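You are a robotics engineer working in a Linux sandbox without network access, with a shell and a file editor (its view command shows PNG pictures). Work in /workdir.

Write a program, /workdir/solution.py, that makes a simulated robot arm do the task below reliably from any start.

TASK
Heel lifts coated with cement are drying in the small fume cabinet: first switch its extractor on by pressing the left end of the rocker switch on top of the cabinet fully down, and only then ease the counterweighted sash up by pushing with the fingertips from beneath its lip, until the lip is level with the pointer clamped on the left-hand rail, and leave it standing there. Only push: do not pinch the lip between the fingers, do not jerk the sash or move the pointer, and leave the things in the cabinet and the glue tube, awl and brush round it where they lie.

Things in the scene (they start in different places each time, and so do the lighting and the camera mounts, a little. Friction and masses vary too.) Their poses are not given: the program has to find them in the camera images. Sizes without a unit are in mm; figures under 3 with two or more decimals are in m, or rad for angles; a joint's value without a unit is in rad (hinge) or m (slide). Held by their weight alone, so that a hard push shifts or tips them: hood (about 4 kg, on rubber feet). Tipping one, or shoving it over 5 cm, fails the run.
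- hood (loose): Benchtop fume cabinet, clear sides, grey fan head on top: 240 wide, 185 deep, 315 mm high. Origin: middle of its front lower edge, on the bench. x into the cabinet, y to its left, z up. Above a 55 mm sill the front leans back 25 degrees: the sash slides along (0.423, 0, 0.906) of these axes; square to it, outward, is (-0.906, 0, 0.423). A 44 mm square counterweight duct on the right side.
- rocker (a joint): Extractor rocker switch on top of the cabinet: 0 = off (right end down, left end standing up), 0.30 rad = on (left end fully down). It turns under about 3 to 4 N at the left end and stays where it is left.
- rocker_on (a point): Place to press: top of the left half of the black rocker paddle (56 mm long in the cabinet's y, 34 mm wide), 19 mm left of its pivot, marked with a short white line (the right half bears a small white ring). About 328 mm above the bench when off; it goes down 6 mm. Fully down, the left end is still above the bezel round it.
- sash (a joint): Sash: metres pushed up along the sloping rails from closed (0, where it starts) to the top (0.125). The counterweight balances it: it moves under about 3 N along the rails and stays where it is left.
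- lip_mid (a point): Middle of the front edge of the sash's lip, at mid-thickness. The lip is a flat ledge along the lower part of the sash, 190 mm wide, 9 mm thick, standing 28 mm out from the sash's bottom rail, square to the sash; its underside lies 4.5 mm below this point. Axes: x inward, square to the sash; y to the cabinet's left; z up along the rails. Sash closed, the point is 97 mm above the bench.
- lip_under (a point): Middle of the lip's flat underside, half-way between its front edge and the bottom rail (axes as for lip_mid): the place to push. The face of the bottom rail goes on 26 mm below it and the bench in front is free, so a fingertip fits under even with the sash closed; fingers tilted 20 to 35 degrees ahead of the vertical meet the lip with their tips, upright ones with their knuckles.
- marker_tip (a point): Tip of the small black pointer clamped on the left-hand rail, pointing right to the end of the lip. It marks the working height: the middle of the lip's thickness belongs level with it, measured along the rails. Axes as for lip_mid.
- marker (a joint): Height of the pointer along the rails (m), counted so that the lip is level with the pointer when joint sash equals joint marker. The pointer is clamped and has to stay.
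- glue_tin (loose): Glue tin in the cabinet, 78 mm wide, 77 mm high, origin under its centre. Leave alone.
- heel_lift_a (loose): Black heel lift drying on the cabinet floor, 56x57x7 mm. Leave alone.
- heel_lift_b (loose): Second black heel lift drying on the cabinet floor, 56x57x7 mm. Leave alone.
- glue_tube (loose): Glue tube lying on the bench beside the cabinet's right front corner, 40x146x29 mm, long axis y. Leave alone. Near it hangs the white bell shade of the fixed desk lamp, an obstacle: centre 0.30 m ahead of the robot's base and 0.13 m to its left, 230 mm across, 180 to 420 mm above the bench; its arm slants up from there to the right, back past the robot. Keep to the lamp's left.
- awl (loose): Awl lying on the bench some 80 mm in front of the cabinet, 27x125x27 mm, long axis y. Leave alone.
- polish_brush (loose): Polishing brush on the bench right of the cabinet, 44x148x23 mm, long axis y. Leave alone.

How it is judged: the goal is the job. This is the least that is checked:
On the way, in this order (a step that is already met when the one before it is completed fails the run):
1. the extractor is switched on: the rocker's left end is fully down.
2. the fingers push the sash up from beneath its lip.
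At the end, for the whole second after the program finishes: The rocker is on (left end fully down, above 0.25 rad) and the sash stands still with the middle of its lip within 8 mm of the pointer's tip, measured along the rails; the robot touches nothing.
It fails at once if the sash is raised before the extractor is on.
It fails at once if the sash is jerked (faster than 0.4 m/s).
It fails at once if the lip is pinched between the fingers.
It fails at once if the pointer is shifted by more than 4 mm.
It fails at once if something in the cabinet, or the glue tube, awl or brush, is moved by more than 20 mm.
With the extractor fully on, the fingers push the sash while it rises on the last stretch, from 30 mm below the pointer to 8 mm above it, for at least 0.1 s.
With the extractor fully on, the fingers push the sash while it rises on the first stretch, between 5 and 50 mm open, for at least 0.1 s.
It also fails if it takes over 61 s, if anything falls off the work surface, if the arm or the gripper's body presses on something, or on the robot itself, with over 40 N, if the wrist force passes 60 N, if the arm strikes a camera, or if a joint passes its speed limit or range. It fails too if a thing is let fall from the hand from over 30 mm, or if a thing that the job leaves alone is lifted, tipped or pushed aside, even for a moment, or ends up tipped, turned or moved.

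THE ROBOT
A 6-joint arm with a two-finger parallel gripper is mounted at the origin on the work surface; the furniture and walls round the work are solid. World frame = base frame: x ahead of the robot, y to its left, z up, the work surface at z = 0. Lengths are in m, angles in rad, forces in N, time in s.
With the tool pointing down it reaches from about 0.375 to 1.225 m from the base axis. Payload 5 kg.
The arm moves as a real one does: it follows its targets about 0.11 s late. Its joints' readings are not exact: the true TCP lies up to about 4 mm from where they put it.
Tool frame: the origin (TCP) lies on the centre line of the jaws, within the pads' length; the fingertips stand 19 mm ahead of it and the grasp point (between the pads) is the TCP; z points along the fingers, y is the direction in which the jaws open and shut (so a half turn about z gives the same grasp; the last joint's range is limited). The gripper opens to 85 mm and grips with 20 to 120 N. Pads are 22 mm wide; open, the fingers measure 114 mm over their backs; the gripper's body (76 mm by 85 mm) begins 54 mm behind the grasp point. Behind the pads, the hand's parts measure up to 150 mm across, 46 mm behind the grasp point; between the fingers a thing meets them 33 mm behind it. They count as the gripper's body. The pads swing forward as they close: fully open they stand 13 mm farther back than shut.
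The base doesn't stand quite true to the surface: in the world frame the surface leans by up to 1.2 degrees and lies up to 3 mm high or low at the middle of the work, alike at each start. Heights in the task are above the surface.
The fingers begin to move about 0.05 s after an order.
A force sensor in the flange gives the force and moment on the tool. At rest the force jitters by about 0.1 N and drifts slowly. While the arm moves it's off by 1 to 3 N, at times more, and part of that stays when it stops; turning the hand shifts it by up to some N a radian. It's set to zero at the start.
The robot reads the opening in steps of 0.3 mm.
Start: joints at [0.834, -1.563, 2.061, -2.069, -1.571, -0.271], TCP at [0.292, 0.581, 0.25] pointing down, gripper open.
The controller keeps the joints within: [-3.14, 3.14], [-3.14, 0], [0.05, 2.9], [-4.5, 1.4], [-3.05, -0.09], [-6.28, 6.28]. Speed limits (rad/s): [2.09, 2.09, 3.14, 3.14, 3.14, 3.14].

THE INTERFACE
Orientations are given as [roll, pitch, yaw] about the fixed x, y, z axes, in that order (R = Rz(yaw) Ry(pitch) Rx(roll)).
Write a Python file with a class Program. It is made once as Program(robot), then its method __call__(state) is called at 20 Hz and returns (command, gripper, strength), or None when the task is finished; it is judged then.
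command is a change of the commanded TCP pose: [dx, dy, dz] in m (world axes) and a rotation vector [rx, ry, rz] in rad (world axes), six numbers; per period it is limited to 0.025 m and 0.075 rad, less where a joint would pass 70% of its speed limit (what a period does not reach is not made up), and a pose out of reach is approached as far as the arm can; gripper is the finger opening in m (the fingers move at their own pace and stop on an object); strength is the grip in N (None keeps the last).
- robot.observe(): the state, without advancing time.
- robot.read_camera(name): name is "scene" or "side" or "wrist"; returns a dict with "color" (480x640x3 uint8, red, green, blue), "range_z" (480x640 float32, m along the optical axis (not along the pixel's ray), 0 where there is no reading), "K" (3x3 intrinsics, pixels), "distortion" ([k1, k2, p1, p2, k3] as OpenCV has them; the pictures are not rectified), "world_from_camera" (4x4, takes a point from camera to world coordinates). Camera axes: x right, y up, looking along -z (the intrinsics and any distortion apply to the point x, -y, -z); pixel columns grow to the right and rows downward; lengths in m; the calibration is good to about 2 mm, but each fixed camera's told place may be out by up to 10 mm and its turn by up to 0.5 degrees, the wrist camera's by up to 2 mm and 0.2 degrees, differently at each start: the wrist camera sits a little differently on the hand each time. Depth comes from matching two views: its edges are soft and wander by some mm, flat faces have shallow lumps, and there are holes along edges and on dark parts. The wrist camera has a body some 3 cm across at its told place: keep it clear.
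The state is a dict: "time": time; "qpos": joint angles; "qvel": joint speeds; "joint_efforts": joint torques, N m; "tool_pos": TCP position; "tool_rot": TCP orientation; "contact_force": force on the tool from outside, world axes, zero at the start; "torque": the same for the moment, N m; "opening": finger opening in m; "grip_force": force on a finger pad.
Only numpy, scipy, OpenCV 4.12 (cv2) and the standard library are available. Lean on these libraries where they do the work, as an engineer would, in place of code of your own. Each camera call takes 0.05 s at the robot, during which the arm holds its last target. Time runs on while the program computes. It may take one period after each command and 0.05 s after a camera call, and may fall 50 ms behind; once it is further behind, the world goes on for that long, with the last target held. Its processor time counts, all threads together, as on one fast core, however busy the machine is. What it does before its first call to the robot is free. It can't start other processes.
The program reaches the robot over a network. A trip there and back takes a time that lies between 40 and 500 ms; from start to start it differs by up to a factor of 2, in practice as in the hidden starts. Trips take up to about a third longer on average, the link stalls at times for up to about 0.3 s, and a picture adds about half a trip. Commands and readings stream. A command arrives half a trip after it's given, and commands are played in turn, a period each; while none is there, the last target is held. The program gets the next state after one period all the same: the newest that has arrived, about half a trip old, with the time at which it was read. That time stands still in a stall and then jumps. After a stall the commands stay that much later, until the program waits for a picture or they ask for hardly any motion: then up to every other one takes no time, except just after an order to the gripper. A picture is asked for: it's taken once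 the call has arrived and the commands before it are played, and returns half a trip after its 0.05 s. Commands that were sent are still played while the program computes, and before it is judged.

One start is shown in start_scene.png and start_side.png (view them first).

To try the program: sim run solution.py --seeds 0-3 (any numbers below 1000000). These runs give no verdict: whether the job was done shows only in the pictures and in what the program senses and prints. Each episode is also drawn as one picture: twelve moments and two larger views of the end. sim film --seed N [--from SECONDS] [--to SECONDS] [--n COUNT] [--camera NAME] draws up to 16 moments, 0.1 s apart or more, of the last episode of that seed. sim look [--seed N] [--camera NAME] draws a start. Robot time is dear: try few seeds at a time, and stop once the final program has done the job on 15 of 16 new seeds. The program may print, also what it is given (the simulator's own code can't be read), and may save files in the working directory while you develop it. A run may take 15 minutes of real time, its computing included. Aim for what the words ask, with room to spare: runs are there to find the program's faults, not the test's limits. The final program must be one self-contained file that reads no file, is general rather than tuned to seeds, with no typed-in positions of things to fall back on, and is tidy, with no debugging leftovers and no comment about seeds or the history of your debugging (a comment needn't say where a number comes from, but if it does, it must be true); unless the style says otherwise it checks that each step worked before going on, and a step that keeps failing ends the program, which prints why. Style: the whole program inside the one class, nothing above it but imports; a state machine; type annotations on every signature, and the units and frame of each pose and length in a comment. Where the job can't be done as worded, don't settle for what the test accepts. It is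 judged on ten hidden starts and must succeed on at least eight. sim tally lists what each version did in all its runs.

View /workdir/start_scene.png

View /workdir/start_side.png

```bash
cd /workdir; ls -la; sim --help; sim run --help; sim look --help; sim film --help; nproc; python3 -V; python3 -c "import matplotlib; print(matplotlib.__version__)"
```

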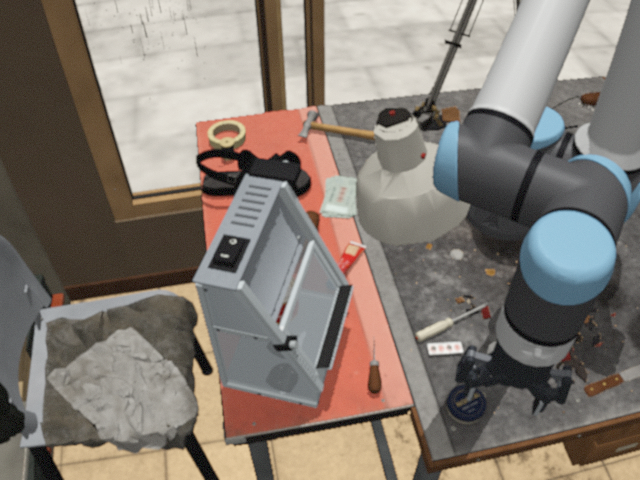

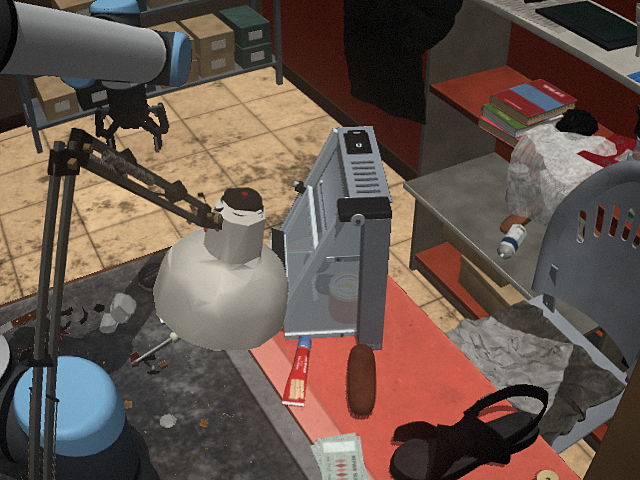

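```text
total 1076
drwxr-xr-x  3 agent agent   4096 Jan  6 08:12 .
drwxr-xr-x 23 root  root    4096 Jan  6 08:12 ..
drwxr-xr-x  2 agent agent   4096 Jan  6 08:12 pics
-rw-r--r--  1 agent agent 501386 Jan  1  1970 start_scene.png
-rw-r--r--  1 agent agent 584350 Jan  1  1970 start_side.png
usage: sim [-h] {run,look,film,tally} ...

positional arguments:
  {run,look,film,tally}

options:
  -h, --help            show this help message and exit
usage: sim run [-h] [--seeds SEEDS] [--film] program

positional arguments:
  program

options:
  -h, --help     show this help message and exit
  --seeds SEEDS
  --film
usage: sim look [-h] [--seed SEED] [--camera CAMERA]

options:
  -h, --help       show this help message and exit
  --seed SEED
  --camera CAMERA
usage: sim film [-h] [--seed SEED] [--from START] [--to STOP] [--n N]
                [--camera CAMERA]

options:
  -h, --help       show this help message and exit
  --seed SEED
  --from START
  --to STOP
  --n N
  --camera CAMERA
4
Python 3.13.15
Traceback (most recent call last):
  File "<string>", line 1, in <module>
    import matplotlib; print(matplotlib.__version__)
    ^^^^^^^^^^^^^^^^^
ModuleNotFoundError: No module named 'matplotlib'
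```

```bash
cd /workdir; mkdir -p data; cat > cap.py <<'E'
import numpy as np, pickle, os, time
class Program:
    def __init__(s, robot):
        s.r=robot
    def __call__(s, st):
        d={'state':st}
        for n in ('scene','side','wrist'):
            d[n]=s.r.read_camera(n)
            print(n,s.r.observe()['time'])
        k=len(os.listdir('data'))
        pickle.dump(d,open(f'data/start{k}.pkl','wb'))
        print(k,st)
        for n in ('scene','side','wrist'): print(n,d[n]['K'],d[n]['distortion'],d[n]['world_from_camera'])
        return None
E
sim run cap.py --seeds 0-5; ls data pics; sim look --seed 1 --camera wrist
```

```text
seed 0: ran (1.92 s)
  peaks (forces smoothed over 0.04 s; joint_speed as a share of its limit): {'wrist_N': 0.03, 'joint_speed': 0.0}
  printed:
    scene 0.1417
    side 0.375
    wrist 0.5667
    0 {'time': 0.0, 'qpos': array([ 0.83399451, -1.56330289,  2.06121043, -2.06879797, -1.57080066,
           -0.27101445]), 'qvel': array([ 4.98277832e-04, -2.67013071e-04, -7.21444674e-04, -5.69444825e-04,
           -4.83128372e-04,  5.00363596e-07]), 'joint_efforts': array([ 4.58881078e-01, -4.26646428e+01, -4.13015860e+01, -4.11922117e+00,
            3.10958460e-03,  2.24754113e-03]), 'tool_pos': array([0.29195144, 0.58075767, 0.25034123]), 'tool_rot': array([ 3.14156328e+00, -8.95025178e-05,  1.10500896e+00]), 'contact_force': array([0., 0., 0.]), 'torque': array([-3.11766288e-05, -4.38665128e-04,  2.65353098e-04]), 'grip_force': 0.0, 'opening': 0.085408}
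    scene [[606.07725387   0.         313.09802692]
     [  0.         606.07725387 245.08196482]
     [  0.           0.           1.        ]] [-0.14321603  0.          0.          0.          0.        ] [[-0.97687005 -0.16838014  0.13180683  0.62353572]
     [ 0.21291633 -0.70888067  0.67242459  0.91916718]
     [-0.01978763  0.68493526  0.72833518  0.98872875]
     [ 0.          0.          0.          1.        ]]
    side [[743.58113562   0.         312.09305669]
     [  0.         743.58113562 239.53721001]
     [  0.           0.           1.        ]] [-0.30615928  0.          0.          0.          0.        ] [[ 0.85961487  0.32897164 -0.39094748 -0.01660577]
     [-0.51070484  0.5298716  -0.67706473 -0.69679775]
     [-0.01558313  0.78167369  0.62349291  1.01296048]
     [ 0.          0.          0.          1.        ]]
    wrist [[526.07528762   0.         318.38931118]
     [  0.         526.07528762 245.62125244]
     [  0.           0.           1.        ]] [-0.10228213  0.          0.          0.          0.        ] [[ 0.89350922  0.43023706  0.12859757  0.34096347]
     [-0.44904307  0.85527892  0.25856968  0.63927703]
     [ 0.00125947 -0.28878024  0.95739458  0.37347515]
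     [ 0.          0.          0.          1.        ]]
seed 1: ran (1.94 s)
  peaks (forces smoothed over 0.04 s; joint_speed as a share of its limit): {'wrist_N': 0.03, 'joint_speed': 0.0}
  printed:
    scene 0.1583
    side 0.375
    wrist 0.5833
    1 {'time': 0.0, 'qpos': array([ 0.83400122, -1.56329674,  2.06120108, -2.06880465, -1.57079877,
           -0.27099671]), 'qvel': array([-2.04285556e-05,  9.86387570e-05, -6.10813544e-04, -2.88481365e-04,
            9.60269594e-04,  6.54988706e-04]), 'joint_efforts': array([ 4.60055794e-01, -4.26717463e+01, -4.12989049e+01, -4.11841669e+00,
            9.09567548e-03,  5.12527385e-03]), 'tool_pos': array([0.29195208, 0.5807654 , 0.25034399]), 'tool_rot': array([ 3.14156246e+00, -9.95315405e-05,  1.10499793e+00]), 'contact_force': array([0., 0., 0.]), 'torque': array([0.00508438, 0.00338939, 0.00191585]), 'grip_force': 0.0, 'opening': 0.085408}
    scene [[606.07725387   0.         313.09802692]
     [  0.         606.07725387 245.08196482]
     [  0.           0.           1.        ]] [-0.14321603  0.          0.          0.          0.        ] [[-0.98701046 -0.12554011  0.10024984  0.64144649]
     [ 0.16031016 -0.72868911  0.66581742  0.93872175]
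     [-0.01053582  0.67323983  0.73934913  0.98774538]
     [ 0.          0.          0.          1.        ]]
    side [[743.58113562   0.         312.09305669]
     [  0.         743.58113562 239.53721001]
     [  0.           0.           1.        ]] [-0.30615928  0.          0.          0.          0.        ] [[ 8.66578663e-01  3.25795771e-01 -3.78019228e-01  8.84013407e-04]
     [-4.99035546e-01  5.62359849e-01 -6.59329147e-01 -6.92251749e-01]
     [-2.22381213e-03  7.60005603e-01  6.49912716e-01  1.03680058e+00]
     [ 0.00000000e+00  0.00000000e+00  0.00000000e+00  1.00000000e+00]]
    wrist [[526.07528762   0.         318.38931118]
     [  0.         526.07528762 245.62125244]
     [  0.           0.           1.        ]] [-0.10228213  0.          0.          0.          0.        ] [[ 0.89350922  0.43023703  0.1285977   0.34096269]
     [-0.44904307  0.85527886  0.25856988  0.63927743]
     [ 0.00125944 -0.28878048  0.95739451  0.37347424]
     [ 0.          0.          0.          1.        ]]
seed 2: ran (2.09 s)
  peaks (forces smoothed over 0.04 s; joint_speed as a share of its limit): {'wrist_N': 0.03, 'joint_speed': 0.0}
  printed:
    scene 0.1917
    side 0.4667
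    wrist 0.725
    3 {'time': 0.0, 'qpos': array([ 0.83401024, -1.56329651,  2.06120539, -2.0687986 , -1.57080607,
           -0.27099133]), 'qvel': array([-1.13967685e-04, -3.69680959e-04,  5.06712223e-04,  1.33717421e-05,
            5.96815515e-04, -5.51046180e-04]), 'joint_efforts': array([ 4.58900539e-01, -4.26765213e+01, -4.13017977e+01, -4.11932916e+00,
            3.60112297e-03, -3.82141417e-03]), 'tool_pos': array([0.29194564, 0.58076377, 0.25034044]), 'tool_rot': array([ 3.14155827e+00, -8.73722610e-05,  1.10500157e+00]), 'contact_force': array([0., 0., 0.]), 'torque': array([-7.80509750e-05,  7.38649081e-04,  5.57010436e-04]), 'grip_force': 0.0, 'opening': 0.085408}
    scene [[606.07725387   0.         313.09802692]
     [  0.         606.07725387 245.08196482]
     [  0.           0.           1.        ]] [-0.14321603  0.          0.          0.          0.        ] [[-0.98602421 -0.12539268  0.10969477  0.61754944]
     [ 0.16656108 -0.72733137  0.66576759  0.92208435]
     [-0.00369793  0.67473384  0.73805188  0.99330745]
     [ 0.          0.          0.          1.        ]]
    side [[743.58113562   0.         312.09305669]
     [  0.         743.58113562 239.53721001]
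     [  0.           0.           1.        ]] [-0.30615928  0.          0.          0.          0.        ] [[ 0.86920274  0.30860131 -0.38633124  0.0071056 ]
     [-0.49440912  0.53169531 -0.68764796 -0.69483497]
     [-0.00679855  0.78871118  0.61472632  1.03264518]
     [ 0.          0.          0.          1.        ]]
    wrist [[526.07528762   0.         318.38931118]
     [  0.         526.07528762 245.62125244]
     [  0.           0.           1.        ]] [-0.10228213  0.          0.          0.          0.        ] [[ 0.89350917  0.43023718  0.12859759  0.34096081]
     [-0.44904319  0.85527886  0.25856971  0.63927909]
     [ 0.0012595  -0.28878028  0.95739457  0.37347275]
     [ 0.          0.          0.          1.        ]]
seed 3: ran (2.14 s)
  peaks (forces smoothed over 0.04 s; joint_speed as a share of its limit): {'wrist_N': 0.03, 'joint_speed': 0.0}
  printed:
    scene 0.2
    side 0.4917
    wrist 0.7667
    2 {'time': 0.0, 'qpos': array([ 0.83400374, -1.56329772,  2.0611987 , -2.06879936, -1.57078974,
           -0.27100024]), 'qvel': array([-2.37496444e-04,  3.41189117e-04,  1.11805125e-04,  1.62685296e-04,
           -5.86900530e-06, -3.74898220e-04]), 'joint_efforts': array([ 4.54366613e-01, -4.26845439e+01, -4.13030181e+01, -4.11325171e+00,
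            6.15739046e-03, -6.96141425e-04]), 'tool_pos': array([0.29194867, 0.58076763, 0.25034545]), 'tool_rot': array([ 3.14157168e+00, -1.00092167e-04,  1.10500398e+00]), 'contact_force': array([0., 0., 0.]), 'torque': array([-0.00400265,  0.00062692,  0.00305132]), 'grip_force': 0.0, 'opening': 0.085408}
    scene [[606.07725387   0.         313.09802692]
     [  0.         606.07725387 245.08196482]
     [  0.           0.           1.        ]] [-0.14321603  0.          0.          0.          0.        ] [[-0.98594406 -0.11993752  0.11631555  0.62836437]
     [ 0.16702925 -0.72400493  0.66926683  0.93465808]
     [ 0.00394283  0.67928776  0.73386143  0.99796986]
     [ 0.          0.          0.          1.        ]]
    side [[743.58113562   0.         312.09305669]
     [  0.         743.58113562 239.53721001]
     [  0.           0.           1.        ]] [-0.30615928  0.          0.          0.          0.        ] [[ 0.87483331  0.28108692 -0.39453368 -0.01722602]
     [-0.48324001  0.56329009 -0.67021143 -0.69550221]
     [ 0.03384924  0.77697774  0.62861738  1.02983031]
     [ 0.          0.          0.          1.        ]]
    wrist [[526.07528762   0.         318.38931118]
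     [  0.         526.07528762 245.62125244]
     [  0.           0.           1.        ]] [-0.10228213  0.          0.          0.          0.        ] [[ 0.89350922  0.43023706  0.1285976   0.34096282]
     [-0.44904307  0.85527891  0.25856972  0.63927789]
     [ 0.00125945 -0.28878029  0.95739457  0.3734748 ]
     [ 0.          0.          0.          1.        ]]
seed 4: ran (2.23 s)
  peaks (forces smoothed over 0.04 s; joint_speed as a share of its limit): {'wrist_N': 0.03, 'joint_speed': 0.0}
  printed:
    scene 0.2167
    side 0.5333
    wrist 0.85
    5 {'time': 0.0, 'qpos': array([ 0.8340028 , -1.56329646,  2.0612035 , -2.06879398, -1.57079737,
           -0.2710007 ]), 'qvel': array([ 4.12082756e-05,  1.44033814e-04, -1.83636456e-04, -5.92080517e-04,
           -2.03892765e-04,  1.78926681e-04]), 'joint_efforts': array([ 4.57955818e-01, -4.26807244e+01, -4.13030424e+01, -4.11718095e+00,
           -1.24345010e-03, -2.88365375e-03]), 'tool_pos': array([0.29194807, 0.58076301, 0.25034103]), 'tool_rot': array([ 3.14156739e+00, -8.70265732e-05,  1.10500350e+00]), 'contact_force': array([0., 0., 0.]), 'torque': array([ 0.00071004, -0.00132801,  0.00621443]), 'grip_force': 0.0, 'opening': 0.085408}
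    scene [[606.07725387   0.         313.09802692]
     [  0.         606.07725387 245.08196482]
     [  0.           0.           1.        ]] [-0.14321603  0.          0.          0.          0.        ] [[-9.87255313e-01 -1.17200432e-01  1.07661530e-01  6.34296911e-01]
     [ 1.59143800e-01 -7.25165149e-01  6.69931905e-01  9.44236597e-01]
     [-4.43919487e-04  6.78527498e-01  7.34574869e-01  1.01292572e+00]
     [ 0.00000000e+00  0.00000000e+00  0.00000000e+00  1.00000000e+00]]
    side [[743.58113562   0.         312.09305669]
     [  0.         743.58113562 239.53721001]
     [  0.           0.           1.        ]] [-0.30615928  0.          0.          0.          0.        ] [[ 0.86762763  0.29958507 -0.39682626 -0.01028906]
     [-0.4967941   0.55514108 -0.6670937  -0.69235934]
     [ 0.02044324  0.77592987  0.63048783  1.03737822]
     [ 0.          0.          0.          1.        ]]
    wrist [[526.07528762   0.         318.38931118]
     [  0.         526.07528762 245.62125244]
     [  0.           0.           1.        ]] [-0.10228213  0.          0.          0.          0.        ] [[ 0.89350923  0.43023706  0.12859758  0.34096296]
     [-0.44904307  0.8552789   0.25856977  0.63927698]
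     [ 0.0012595  -0.28878032  0.95739456  0.37347435]
     [ 0.          0.          0.          1.        ]]
seed 5: ran (2.11 s)
  peaks (forces smoothed over 0.04 s; joint_speed as a share of its limit): {'wrist_N': 0.03, 'joint_speed': 0.0}
  printed:
    scene 0.1917
    side 0.4583
    wrist 0.7333
    4 {'time': 0.0, 'qpos': array([ 0.83400424, -1.56330357,  2.06120176, -2.06880958, -1.5707961 ,
           -0.27100913]), 'qvel': array([ 3.27010070e-04,  7.58042808e-04, -3.35973159e-04, -9.26746306e-04,
            3.73490518e-04, -1.12933072e-05]), 'joint_efforts': array([ 4.58491646e-01, -4.26906528e+01, -4.13084682e+01, -4.11468416e+00,
           -2.69736971e-03,  2.60269450e-03]), 'tool_pos': array([0.29195012, 0.58076714, 0.25034844]), 'tool_rot': array([ 3.14156207e+00, -1.10934027e-04,  1.10501337e+00]), 'contact_force': array([0., 0., 0.]), 'torque': array([-0.00598071, -0.00210348, -0.00051024]), 'grip_force': 0.0, 'opening': 0.085408}
    scene [[606.07725387   0.         313.09802692]
     [  0.         606.07725387 245.08196482]
     [  0.           0.           1.        ]] [-0.14321603  0.          0.          0.          0.        ] [[-0.98830033 -0.12007216  0.0940486   0.63235018]
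     [ 0.15163556 -0.70720559  0.6905555   0.9493559 ]
     [-0.01640479  0.69673734  0.71713873  0.98844513]
     [ 0.          0.          0.          1.        ]]
    side [[743.58113562   0.         312.09305669]
     [  0.         743.58113562 239.53721001]
     [  0.           0.           1.        ]] [-0.30615928  0.          0.          0.          0.        ] [[ 0.88114448  0.30049858 -0.36508219  0.00974116]
     [-0.47274394  0.5437236  -0.69345354 -0.70282297]
     [-0.009878    0.78362316  0.62115793  1.02496272]
     [ 0.          0.          0.          1.        ]]
    wrist [[526.07528762   0.         318.38931118]
     [  0.         526.07528762 245.62125244]
     [  0.           0.           1.        ]] [-0.10228213  0.          0.          0.          0.        ] [[ 0.89350921  0.43023708  0.12859761  0.3409613 ]
     [-0.4490431   0.85527891  0.2585697   0.63927894]
     [ 0.00125945 -0.28878028  0.95739457  0.37347325]
     [ 0.          0.          0.          1.        ]]
6 run
data:
start0.pkl
start1.pkl
start2.pkl
start3.pkl
start4.pkl
start5.pkl

pics:
picture: /workdir/pics/look_1.png
```

```bash
cd /workdir; cat > tools.py <<'E'
import numpy as np, cv2, pickle
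def cloud(c):
    v,u=np.mgrid[0:480,0:640]
    p=cv2.undistortPointsIter(np.stack([u,v],-1).reshape(-1,1,2).astype(np.float32),c['K'],np.array(c['distortion']),None,None,(3,20,1e-6)).reshape(480,640,2)
    z=c['range_z']
    P=np.stack([p[...,0]*z,-p[...,1]*z,-z],-1)
    T=c['world_from_camera']
    return P@T[:3,:3].T+T[:3,3], z>0
def ortho(P,C,ax,lo,hi,res,depth_sign=1):
    a,b,d=ax
    W=int((hi[0]-lo[0])/res);H=int((hi[1]-lo[1])/res)
    im=np.full((H,W,3),(60,0,60),np.uint8)
    o=np.argsort(P[:,d]*depth_sign);P=P[o];C=C[o]
    i=((P[:,a]-lo[0])/res).astype(int);j=H-1-((P[:,b]-lo[1])/res).astype(int)
    m=(i>=0)&(i<W)&(j>=0)&(j<H)
    im[j[m],i[m]]=C[m][:,::-1]
    return im
E
cat > v.py <<'E'
from tools import *
rows=[];tops=[]
for k in range(6):
    d=pickle.load(open(f'data/start{k}.pkl','rb'))
    rows.append(np.vstack([d[n]['color'][...,::-1] for n in('scene','side')]))
    Ps=[];Cs=[]
    for n in('scene','side'):
        P,m=cloud(d[n]);Ps.append(P[m]);Cs.append(d[n]['color'][m])
    P=np.vstack(Ps);C=np.vstack(Cs);m=P[:,2]<.45
    tops.append(ortho(P[m],C[m],(0,1,2),(0.1,-.1),(1.1,.9),.002))
cv2.imwrite('pics/a.png',np.hstack(rows[1:4]))
cv2.imwrite('pics/b.png',np.vstack([np.hstack(tops[:3]),np.hstack(tops[3:])]))
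d=pickle.load(open(f'data/start0.pkl','rb'))
cv2.imwrite('pics/c.png',np.hstack([d['wrist']['color'][...,::-1]]+[cv2.applyColorMap(np.clip((d[n]['range_z']-o)*400,0,255).astype(np.uint8),cv2.COLORMAP_TURBO) for n,o in(('scene',.7),('side',1.1))]))
E
python3 v.py
```

View /workdir/pics/a.png

View /workdir/pics/b.png

View /workdir/pics/c.png

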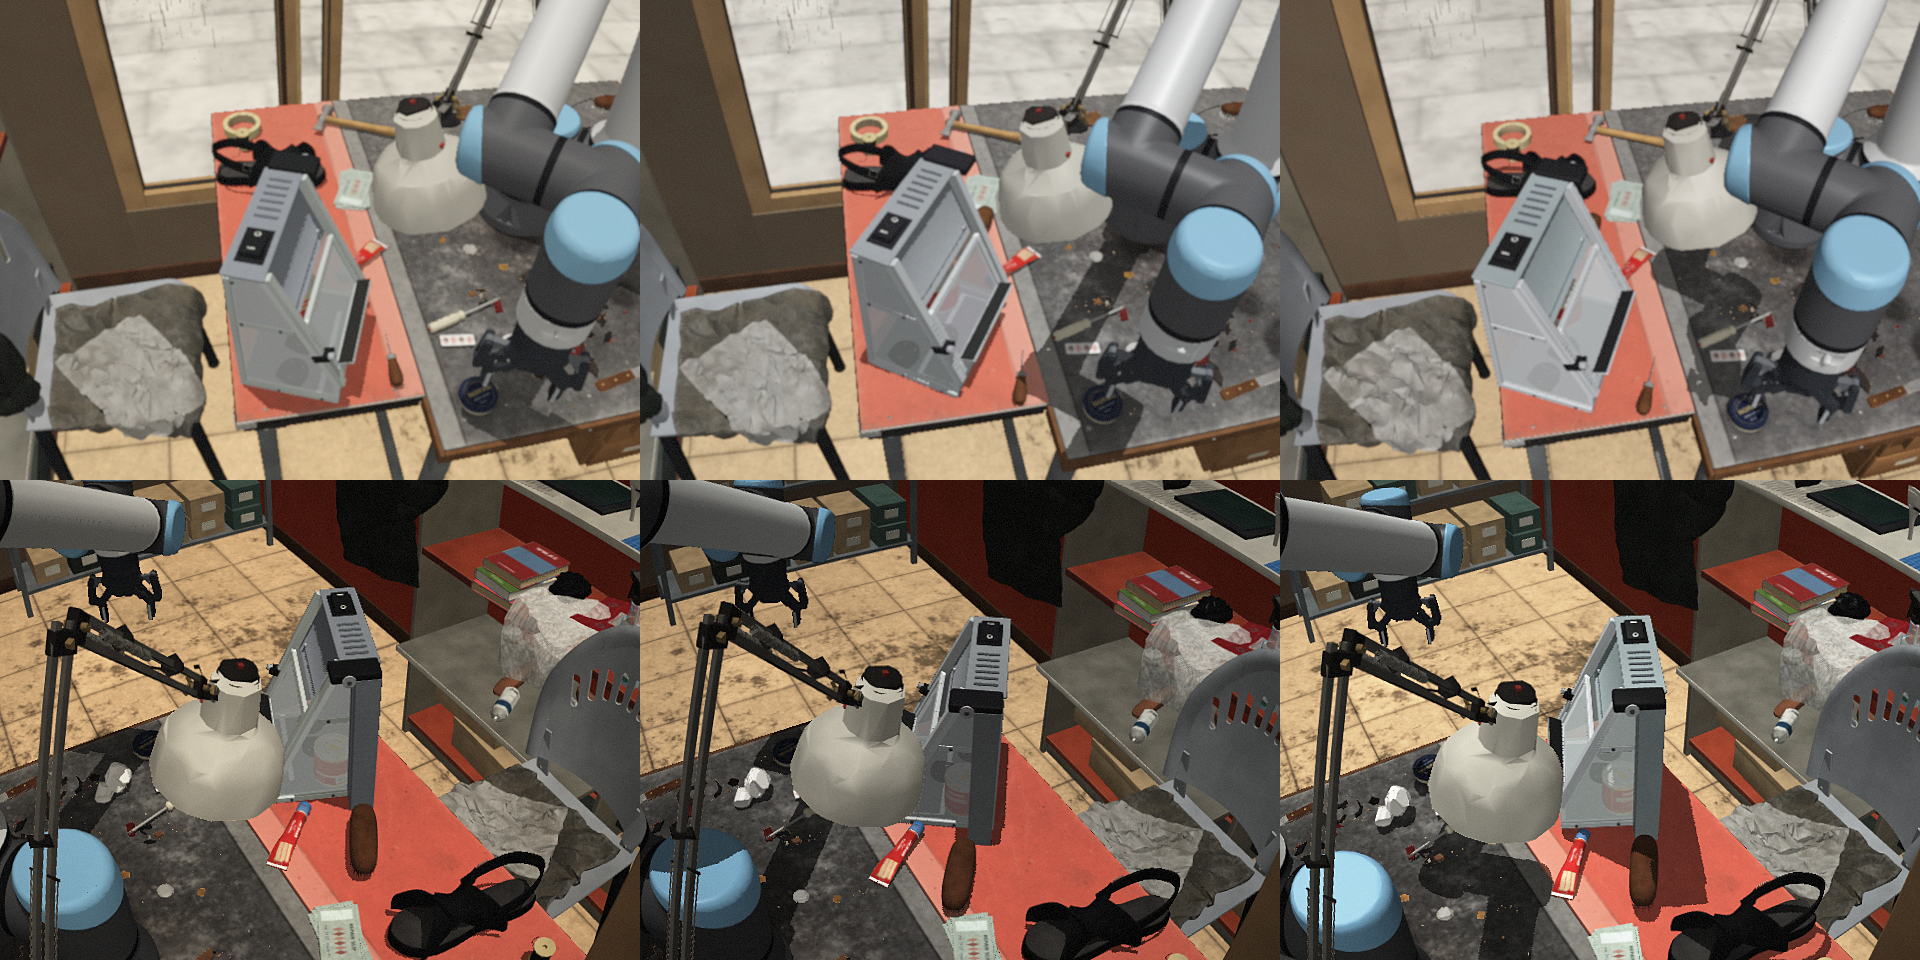

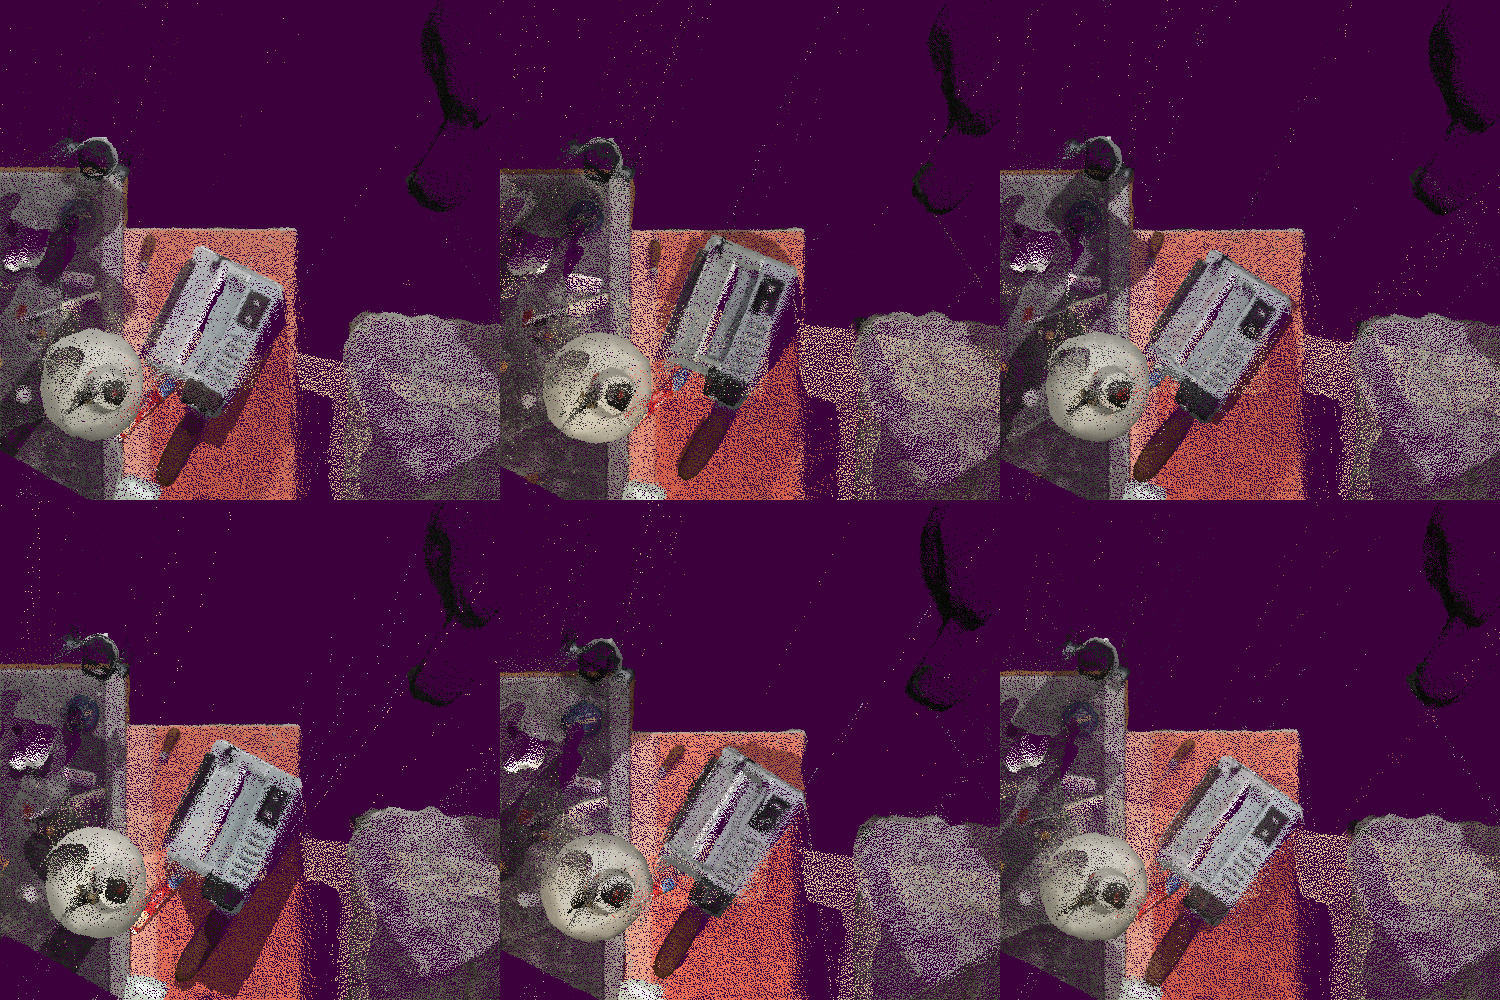

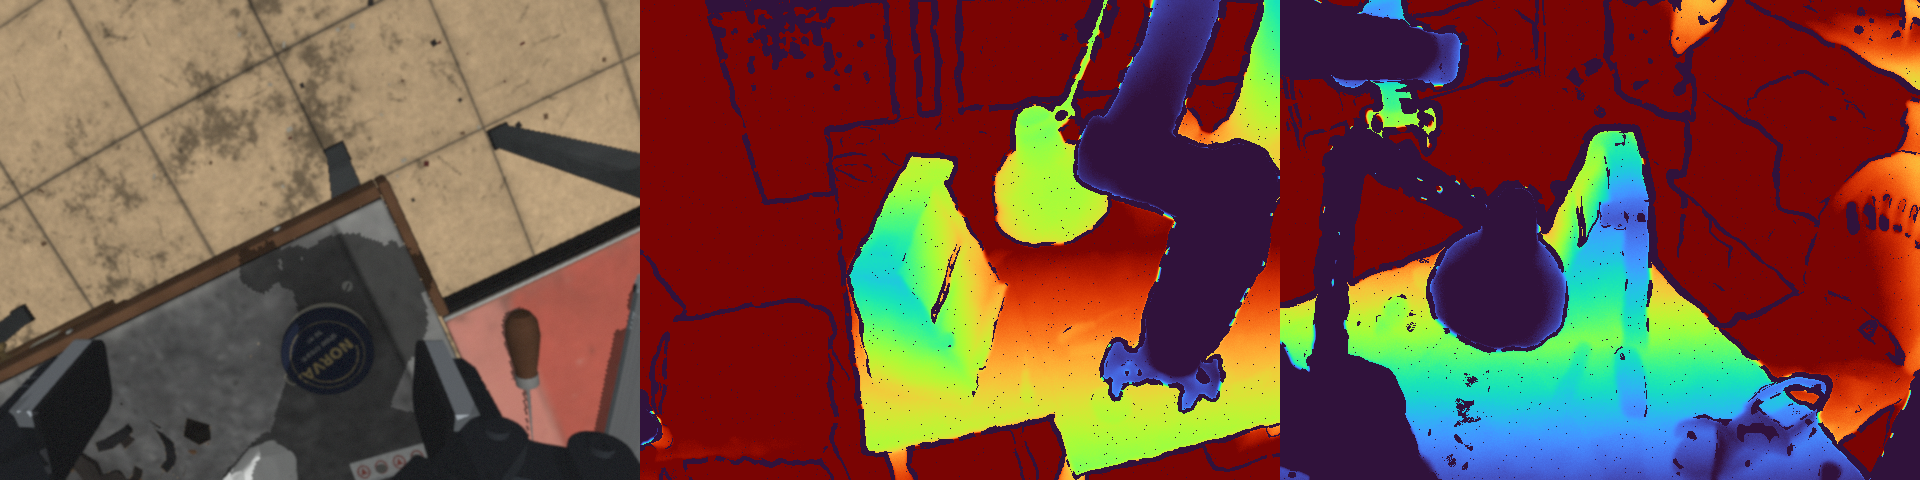

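```bash
cd /workdir; cat >> tools.py <<'E'
from scipy.spatial.transform import Rotation as Rot
DH=[(0,.1807,np.pi/2),(-.6127,0,0),(-.57155,0,0),(0,.17415,np.pi/2),(0,.11985,-np.pi/2),(0,.11655,0)]
def fk(q):
    T=np.diag([-1.,-1,1,1]);o=[T]
    for (a,d,al),t in zip(DH,q):
        c,s,ca,sa=np.cos(t),np.sin(t),np.cos(al),np.sin(al)
        T=T@np.array([[c,-s*ca,s*sa,a*c],[s,c*ca,-c*sa,a*s],[0,sa,ca,d],[0,0,0,1]]);o.append(T)
    return o
E
cat > v.py <<'E'
from tools import *
from scipy import ndimage
np.set_printoptions(precision=4,suppress=True)
out=[]
for k in range(6):
    d=pickle.load(open(f'data/start{k}.pkl','rb'))
    st=d['state']
    if k==0:
        T=np.eye(4);T[:3,:3]=Rot.from_euler('xyz',st['tool_rot']).as_matrix();T[:3,3]=st['tool_pos']
        print(np.linalg.inv(fk(st['qpos'])[-1])@T); print(np.linalg.inv(T)@d['wrist']['world_from_camera'])
    for n in('scene','side'):
        P,m=cloud(d[n])
        top=m&(abs(P[...,2]-.315)<.02)&(np.hypot(P[...,0]-.3,P[...,1]-.13)>.14)&(np.hypot(P[...,0],P[...,1])<1.0)
        l,N=ndimage.label(top)
        for i in range(1,N+1):
            if (l==i).sum()>500:
                r=cv2.minAreaRect(P[l==i][:,:2].astype(np.float32));print(k,n,(l==i).sum(),np.r_[r[0],r[1],r[2]],np.median(P[l==i][:,2]))
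                if n=='scene' and max(r[1])>.2: R=r
    a=np.radians(R[2]-90 if R[1][0]>R[1][1] else R[2]); Rm=Rot.from_euler('z',a).as_matrix()
    if k<3:
        P,m=cloud(d['scene']);Q=(P[m]-[*R[0],0])@Rm;C=d['scene']['color'][m]
        mm=(abs(Q[:,1])<.2)&(Q[:,0]>-.25)&(Q[:,0]<.1)
        m2=mm&(abs(Q[:,1])<.08)
        out.append(np.hstack([ortho(Q[mm],C[mm],(0,1,2),(-.25,-.2),(.1,.2),.0015),ortho(Q[m2],C[m2],(0,2,1),(-.25,-.02),(.1,.38),.0015),ortho(Q[mm],C[mm],(1,2,0),(-.2,-.02),(.2,.38),.0015,-1)]))
cv2.imwrite('pics/a.png',cv2.resize(np.vstack(out[:2]),None,fx=2,fy=2,interpolation=0))
E
python3 v.py
```

View /workdir/pics/a.png

```text
[[ 0.      1.     -0.      0.0001]
 [-1.      0.     -0.      0.0004]
 [-0.      0.      1.      0.1535]
 [ 0.      0.      0.      1.    ]]
[[ 0.0001  0.9574  0.2889  0.0743]
 [ 1.      0.0003 -0.0012  0.0175]
 [-0.0012  0.2889 -0.9574 -0.1231]
 [ 0.      0.      0.      1.    ]]
0 scene 831 [-0.1124  0.1483  0.1192  0.1198 44.8124] 0.31864701134321405
0 scene 6031 [ 0.5586  0.1993  0.3223  0.0942 62.9201] 0.3159783794444727
0 scene 1230 [ 0.2866  0.5833  0.0413  0.1525 61.3569] 0.31450017371250727
0 side 3329 [ 0.5665  0.2093  0.3004  0.0814 61.5944] 0.3104996309216459
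1 scene 615 [-0.0726  0.1433  0.0538  0.1109 14.8691] 0.3157501757364648
1 scene 5496 [ 0.6005  0.2335  0.3078  0.0913 65.7637] 0.30485466308639997
1 scene 1000 [ 0.3114  0.5717  0.0626  0.1142 48.0553] 0.3137067491710998
1 side 3176 [ 0.6009  0.2327  0.3031  0.0823 65.5989] 0.3089962806615836
2 scene 933 [-0.0842  0.1205  0.0959  0.1356  9.7678] 0.3144819786584303
2 scene 5566 [ 0.5617  0.1918  0.3145  0.0961 56.5058] 0.3129548957303437
2 scene 1180 [ 0.2936  0.5823  0.0437  0.1518 64.9151] 0.3133197434660877
2 side 3525 [ 0.5632  0.1985  0.3052  0.0823 54.2407] 0.3105708877019362
3 scene 816 [-0.0751  0.1443  0.0883  0.1033 14.8552] 0.31393150172747486
3 scene 5164 [ 0.6011  0.2212  0.2926  0.0861 61.7573] 0.3029694255892732
3 scene 966 [ 0.3022  0.5802  0.0471  0.1152 52.214 ] 0.3152310447125553
3 side 3677 [ 0.6112  0.2258  0.3195  0.0866 61.0433] 0.3225808346477933
4 scene 5863 [ 0.5947  0.1937  0.322   0.0987 57.9003] 0.3172390161740023
4 scene 715 [ 0.3252  0.5607  0.0446  0.0887 57.419 ] 0.31444892338625896
4 scene 561 [ 0.2458  0.5992  0.0827  0.0359 25.7198] 0.3120210739787682
4 side 3500 [ 0.5868  0.2156  0.3169  0.0808 56.3624] 0.3224796578016737
5 scene 722 [-0.0839  0.1481  0.0754  0.137  22.1335] 0.3168633539712665
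5 scene 5681 [ 0.5871  0.1719  0.3226  0.1018 53.8248] 0.3187261869007161
5 scene 579 [ 0.3291  0.5545  0.0411  0.0538 60.0482] 0.31376291297116543
5 side 3557 [ 0.5903  0.1865  0.3057  0.0845 50.2445] 0.3081420986463721
```

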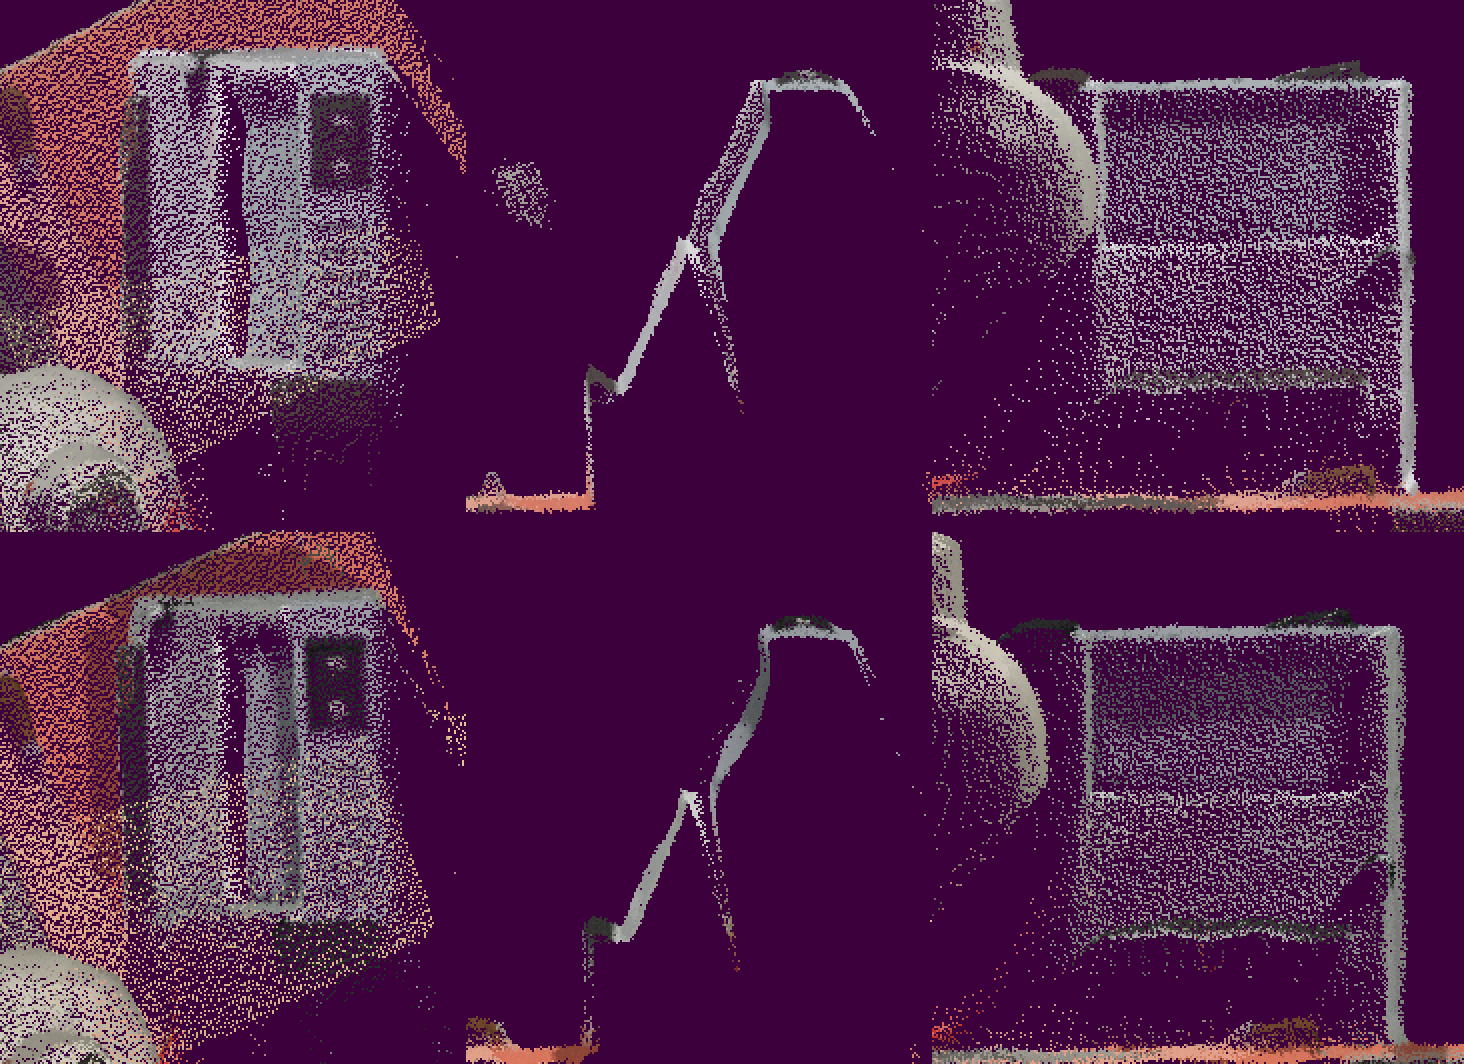

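```bash
cd /workdir; cat > v.py <<'E'
from tools import *
Ps=[];Cs=[]
for k in range(6):
    d=pickle.load(open(f'data/start{k}.pkl','rb'))
    if k not in(0,2):continue
    for n in('scene','side'):
        P,m=cloud(d[n]);z=d[n]['range_z']
        g=cv2.dilate(z,np.ones((5,5)))-cv2.erode(z,np.ones((5,5)))
        m&=g<.04
        Ps.append(P[m]);Cs.append(d[n]['color'][m])
P=np.vstack(Ps);C=np.vstack(Cs);m=(P[:,2]>.06)&(P[:,0]<.45)&(P[:,0]>-.4)&(P[:,1]>-.6)&(P[:,1]<.75)
P=P[m];C=C[m]
from scipy.spatial import cKDTree
F=fk(d['state']['qpos'])
def grid(im,lo,res):
    H,W=im.shape[:2]
    for t in np.arange(-1,1.01,.1):
        i=int((t-lo[0])/res);j=H-1-int((t-lo[1])/res)
        if 0<=i<W: im[::4,i]=255;cv2.putText(im,f'{t:.1f}',(i,12),0,.4,(0,255,255))
        if 0<=j<H: im[j,::4]=255;cv2.putText(im,f'{t:.1f}',(0,j),0,.4,(0,255,255))
    return im
r=.0015
a=grid(ortho(P,C,(0,1,2),(-.3,-.5),(.5,.7),r),(-.3,-.5),r)
b=grid(ortho(P,C,(1,2,0),(-.5,0),(.7,1.2),r),(-.5,0),r)
m=P[:,1]<.26
c=grid(ortho(P[m],C[m],(0,2,1),(-.2,0),(.5,1.2),r,-1),(-.2,0),r)
h=min(x.shape[0] for x in(a,b,c))
cv2.imwrite('pics/a.png',np.hstack([a[:h],b[:h],c[:h]]))
np.save('data/pts.npy',P)
E
python3 v.py
```

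View /workdir/pics/a.png

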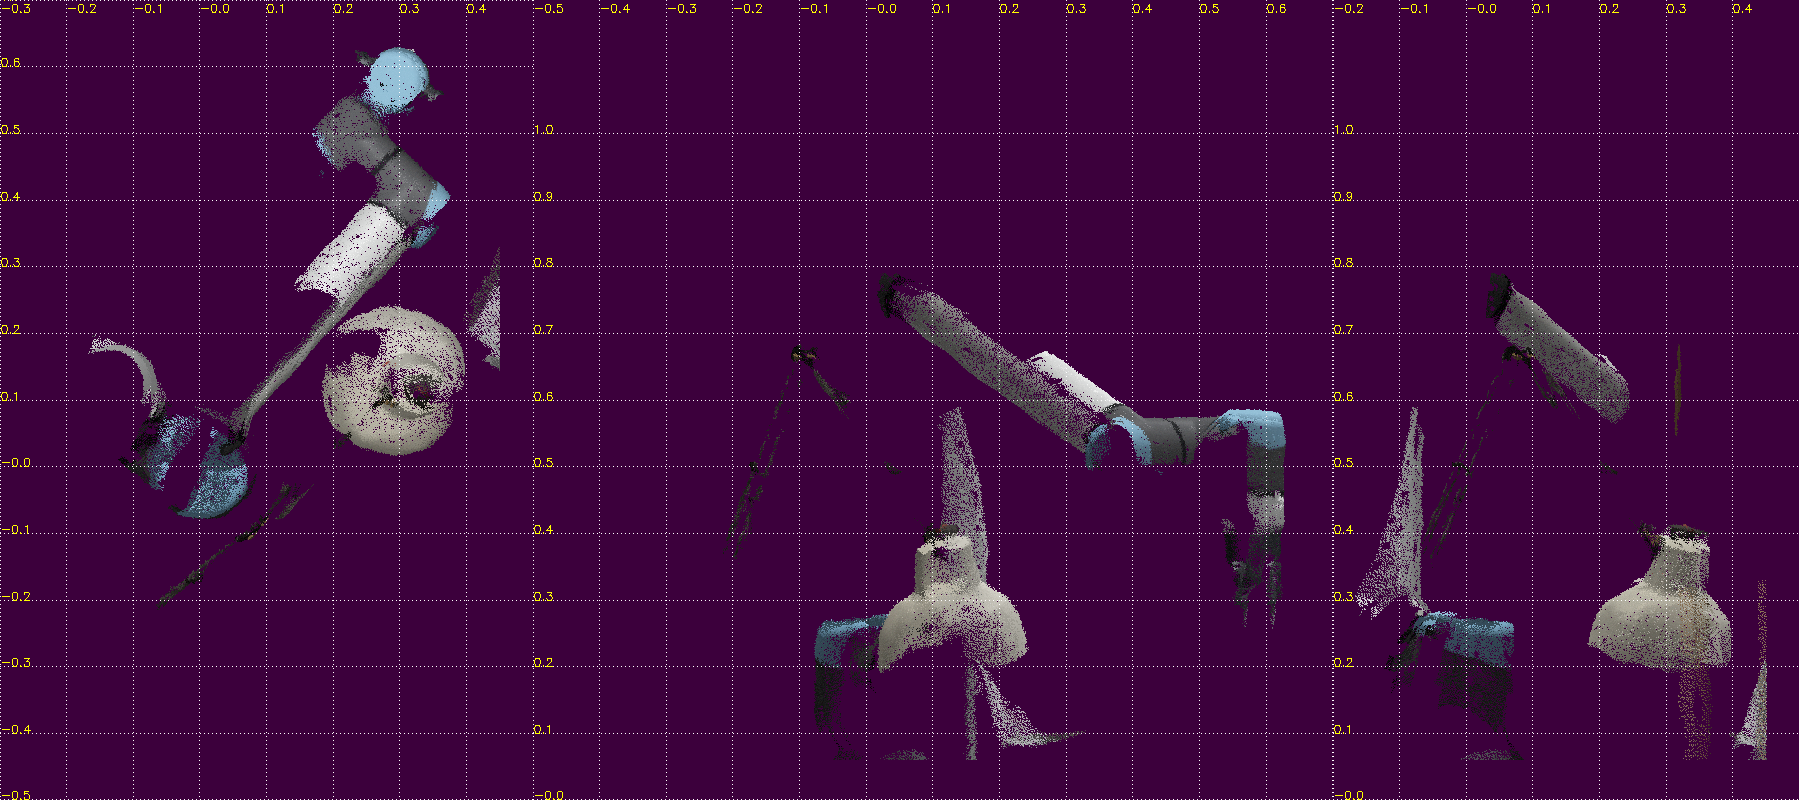

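```bash
cd /workdir; cat > clear.py <<'E'
from tools import *
from scipy.optimize import least_squares
from scipy.spatial import ConvexHull,cKDTree
P=np.load('data/pts.npy');L=P[(np.hypot(P[:,0]-.29,P[:,1]-.13)<.118)&(P[:,2]>.18)&(P[:,2]<.43)]
H=ConvexHull(L)
rng=np.random.default_rng(0)
hp=np.vstack([rng.dirichlet([1,1,1],max(3,int(np.linalg.norm(np.cross(L[s[1]]-L[s[0]],L[s[2]]-L[s[0]]))*1e5)))@L[s] for s in H.simplices])
hull=cKDTree(hp);lamp=cKDTree(L[::3]);larm=cKDTree(np.linspace([.27,.09,.39],[.07,-.1,.67],60))
TT=np.array([[0,1,0,0],[-1,0,0,0],[0,0,1,.1535],[0,0,0,1.]])
Q0=np.array([0.834,-1.563,2.061,-2.069,-1.571,-0.271])
def ik(p,R,q0=Q0):
    def f(q):
        T=fk(q)[-1]@TT
        return np.r_[T[:3,3]-p,.3*Rot.from_matrix(T[:3,:3]@R.T).as_rotvec()]
    return least_squares(f,q0,method='lm').x
def caps(q):
    F=fk(q);o=[f[:3,3] for f in F];n=F[1][:3,2];z5=F[4][:3,2];z6=F[5][:3,2];T=F[6]@TT
    cam=T[:3,:3]@[.074,.0175,-.123]+T[:3,3]
    return dict(upper=(o[1]+.176*n,o[2]+.176*n,.06),fore=(o[2]+.039*n,o[3]+.039*n,.045),w1=(o[3]+.009*n,o[3]+.169*n,.047),w2=(o[4]-.03*z5,o[5]+.01*z5,.047),w3=(o[5]-.01*z6,o[6]+.07*z6,.047),cam=(cam,cam,.02))
def clear(q,tree=hull):
    r={}
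    for k,(a,b,rad) in caps(q).items():
        s=np.linspace(a,b,25)
        r[k]=min(tree.query(s)[0].min(),larm.query(s)[0].min()-.025)-rad
    k=min(r,key=r.get);return r[k],k
def toolR(yaw,tilt,roll=0):
    return Rot.from_euler('z',yaw).as_matrix()@Rot.from_euler('y',-tilt).as_matrix()@np.diag([1,-1,-1.])@Rot.from_euler('z',roll).as_matrix()
if __name__=='__main__':
  for o,yaw in(((.449,.295),-27),((.487,.323),-22),((.499,.29),-38),((.44,.28),-20)):
    print(o,yaw);Rc=Rot.from_euler('z',yaw,degrees=True).as_matrix()
    for y in(0,.03,.06):
      for dy in(0,-15,-30):
        s=''
        for t in(20,28,35,45,55):
            p=np.r_[o,0]+Rc@[-.025,y,.08]
            q=ik(p,toolR(np.radians(yaw+dy),np.radians(t)))
            c,k=clear(q);s+=f' {t}:{c*1e3:4.0f}/{clear(q,lamp)[0]*1e3:4.0f} {k:4s}'
        print(y,dy,s,q.round(2))
    q=ik(np.r_[o,0]+Rc@[.15,.07,.345],toolR(np.radians(yaw),0));print('rocker',clear(q),q.round(2))
E
python3 clear.py
```

```text
(0.449, 0.295) -27
0 0  20: -44/ -46 w1   28: -46/ -45 w1   35: -45/ -44 w1   45: -46/ -42 w1   55: -36/ -36 fore [ 0.67 -1.15  2.58 -3.53 -2.41  0.9 ]
0 -15  20: -45/ -45 w1   28: -46/ -46 w1   35: -46/ -45 w1   45: -45/ -45 w1   55: -31/ -29 w1   [ 0.71 -1.23  2.49 -3.02 -2.52  1.35]
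0 -30  20: -46/ -29 w1   28: -36/ -26 w1   35: -25/ -21 w1   45: -11/ -11 w1   55:   8/   9 w1   [ 0.71 -1.28  2.38 -2.49 -2.52  1.8 ]
0.03 0  20: -46/ -46 w1   28: -44/ -46 w1   35: -46/ -45 w1   45: -46/ -40 w1   55: -20/ -19 fore [ 0.7  -1.14  2.53 -3.46 -2.43  0.94]
0.03 -15  20: -45/ -28 w1   28: -40/ -37 w1   35: -37/ -34 w1   45: -25/ -23 w1   55: -10/ -10 w1   [ 0.73 -1.21  2.44 -2.95 -2.52  1.39]
0.03 -30  20: -19/  -4 w1   28:  -5/  -5 w1   35:   6/   7 w1   45:  20/  21 w1   55:  38/  38 w1   [ 0.73 -1.25  2.32 -2.43 -2.51  1.83]
0.06 0  20: -41/ -31 w1   28: -45/ -42 w1   35: -44/ -45 w1   45: -40/ -39 w1   55:  -2/  -1 fore [ 0.73 -1.13  2.47 -3.39 -2.44  0.97]
0.06 -15  20: -15/  -7 w1   28: -10/  -9 w1   35:  -7/  -6 w1   45:   3/   3 w1   55:  20/  20 w1   [ 0.75 -1.19  2.38 -2.88 -2.53  1.42]
0.06 -30  20:  11/  17 w1   28:  25/  26 w1   35:  36/  36 w1   45:  52/  52 w1   55:  70/  70 w1   [ 0.75 -1.22  2.26 -2.37 -2.51  1.86]
rocker (np.float64(0.10943670050658734), 'fore') [ 0.18 -1.58  1.9  -1.89 -1.57  0.65]
(0.487, 0.323) -22
0 0  20: -45/ -46 w1   28: -46/ -44 w1   35: -45/ -46 w1   45: -46/ -44 w1   55: -37/ -35 fore [ 0.65 -1.11  2.53 -3.62 -2.35  0.77]
0 -15  20: -45/ -29 w1   28: -45/ -40 w1   35: -45/ -42 w1   45: -38/ -35 w1   55: -11/ -11 w1   [ 0.69 -1.17  2.45 -3.16 -2.49  1.18]
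0 -30  20: -18/  -5 w1   28:  -9/  -7 w1   35:  -2/  -1 w1   45:   9/   9 w1   55:  24/  24 w1   [ 0.7  -1.22  2.34 -2.63 -2.53  1.64]
0.03 0  20: -41/ -29 w1   28: -46/ -46 w1   35: -45/ -46 w1   45: -44/ -42 w1   55: -17/ -16 fore [ 0.68 -1.1   2.47 -3.55 -2.37  0.8 ]
0.03 -15  20: -14/  -8 w1   28: -15/ -13 w1   35: -14/ -13 w1   45:  -7/  -7 w1   55:  14/  15 w1   [ 0.72 -1.16  2.39 -3.09 -2.5   1.22]
0.03 -30  20:  12/  17 w1   28:  21/  22 w1   35:  29/  29 w1   45:  40/  41 w1   55:  56/  56 w1   [ 0.73 -1.2   2.28 -2.57 -2.53  1.68]
0.06 0  20: -11/  -9 w1   28: -20/ -18 w1   35: -25/ -25 w1   45: -17/ -14 w1   55:   5/   5 fore [ 0.71 -1.09  2.42 -3.48 -2.39  0.84]
0.06 -15  20:  16/  17 w1   28:  16/  17 w1   35:  17/  18 w1   45:  24/  24 w1   55:  43/  44 w1   [ 0.74 -1.14  2.34 -3.02 -2.51  1.26]
0.06 -30  20:  42/  43 w1   28:  52/  52 w1   35:  59/  60 w1   45:  72/  72 w1   55:  88/  88 w1   [ 0.75 -1.17  2.23 -2.5  -2.53  1.72]
rocker (np.float64(0.12187715406947457), 'fore') [ 0.23 -1.49  1.81 -1.88 -1.57  0.61]
(0.499, 0.29) -38
0 0  20: -46/ -35 w1   28: -45/ -46 w1   35: -45/ -46 w1   45: -45/ -44 w1   55: -28/ -26 fore [ 0.64 -1.16  2.46 -3.24 -2.48  1.12]
0 -15  20: -31/ -14 w1   28: -26/ -18 w1   35: -19/ -19 w1   45: -11/ -10 w1   55:   3/   4 w1   [ 0.65 -1.22  2.36 -2.71 -2.53  1.58]
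0 -30  20:  -5/   1 w1   28:   9/  16 w1   35:  22/  23 w1   45:  41/  42 w1   55:  61/  62 w1   [ 0.64 -1.23  2.24 -2.23 -2.49  2.  ]
0.03 0  20: -28/ -16 w1   28: -32/ -30 w1   35: -33/ -30 w1   45: -29/ -28 w1   55:  -5/  -4 w1   [ 0.65 -1.14  2.41 -3.18 -2.49  1.14]
0.03 -15  20:  -1/   8 w1   28:   4/   7 w1   35:  10/  11 w1   45:  20/  21 w1   55:  33/  33 w1   [ 0.66 -1.19  2.31 -2.66 -2.53  1.6 ]
0.03 -30  20:  22/  22 fore 28:  40/  43 fore 35:  52/  54 w1   45:  71/  72 w1   55:  90/  92 fore [ 0.65 -1.2   2.18 -2.19 -2.48  2.01]
0.06 0  20:   3/  10 w1   28:  -2/   0 w1   35:  -4/  -2 w1   45:   2/   2 w1   55:  18/  19 fore [ 0.66 -1.13  2.35 -3.13 -2.49  1.16]
0.06 -15  20:  27/  29 fore 28:  34/  36 w1   35:  40/  41 w1   45:  50/  52 w1   55:  62/  63 fore [ 0.67 -1.17  2.25 -2.61 -2.53  1.62]
0.06 -30  20:  44/  44 fore 28:  62/  63 fore 35:  77/  79 fore 45:  95/  99 fore 55: 112/ 115 fore [ 0.66 -1.17  2.12 -2.15 -2.48  2.03]
rocker (np.float64(0.11029887148021701), 'fore') [ 0.12 -1.53  1.85 -1.89 -1.57  0.78]
(0.44, 0.28) -20
0 0  20: -45/ -43 w1   28: -45/ -44 w1   35: -46/ -44 w1   45: -43/ -27 fore 55: -41/ -38 fore [ 0.62 -1.12  2.65 -3.79 -2.31  0.7 ]
0 -15  20: -45/ -46 w1   28: -45/ -44 w1   35: -44/ -45 w1   45: -46/ -44 w1   55: -33/ -34 fore [ 0.68 -1.2   2.58 -3.32 -2.48  1.11]
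0 -30  20: -46/ -45 w1   28: -46/ -46 w1   35: -45/ -45 w1   45: -44/ -44 w1   55: -34/ -32 w1   [ 0.7  -1.28  2.48 -2.77 -2.53  1.57]
0.03 0  20: -45/ -45 w1   28: -44/ -45 w1   35: -44/ -45 w1   45: -42/ -42 fore 55: -40/ -37 fore [ 0.66 -1.12  2.6  -3.7  -2.34  0.74]
0.03 -15  20: -45/ -45 w1   28: -45/ -46 w1   35: -46/ -46 w1   45: -44/ -45 w1   55: -17/ -14 w1   [ 0.71 -1.19  2.52 -3.23 -2.49  1.16]
0.03 -30  20: -45/ -32 w1   28: -41/ -33 w1   35: -34/ -30 w1   45: -20/ -19 w1   55:  -4/  -3 w1   [ 0.73 -1.26  2.42 -2.69 -2.53  1.62]
0.06 0  20: -46/ -46 w1   28: -46/ -45 w1   35: -44/ -45 w1   45: -41/ -39 fore 55: -24/ -22 fore [ 0.7  -1.12  2.55 -3.62 -2.36  0.78]
0.06 -15  20: -46/ -33 w1   28: -45/ -42 w1   35: -45/ -43 w1   45: -34/ -33 w1   55:  -7/  -6 w1   [ 0.74 -1.18  2.47 -3.15 -2.5   1.2 ]
0.06 -30  20: -21/ -10 w1   28: -11/ -11 w1   35:  -3/  -1 w1   45:  10/  10 w1   55:  27/  29 w1   [ 0.75 -1.24  2.36 -2.62 -2.53  1.66]
rocker (np.float64(0.10877615361645111), 'fore') [ 0.19 -1.59  1.91 -1.89 -1.57  0.54]
```

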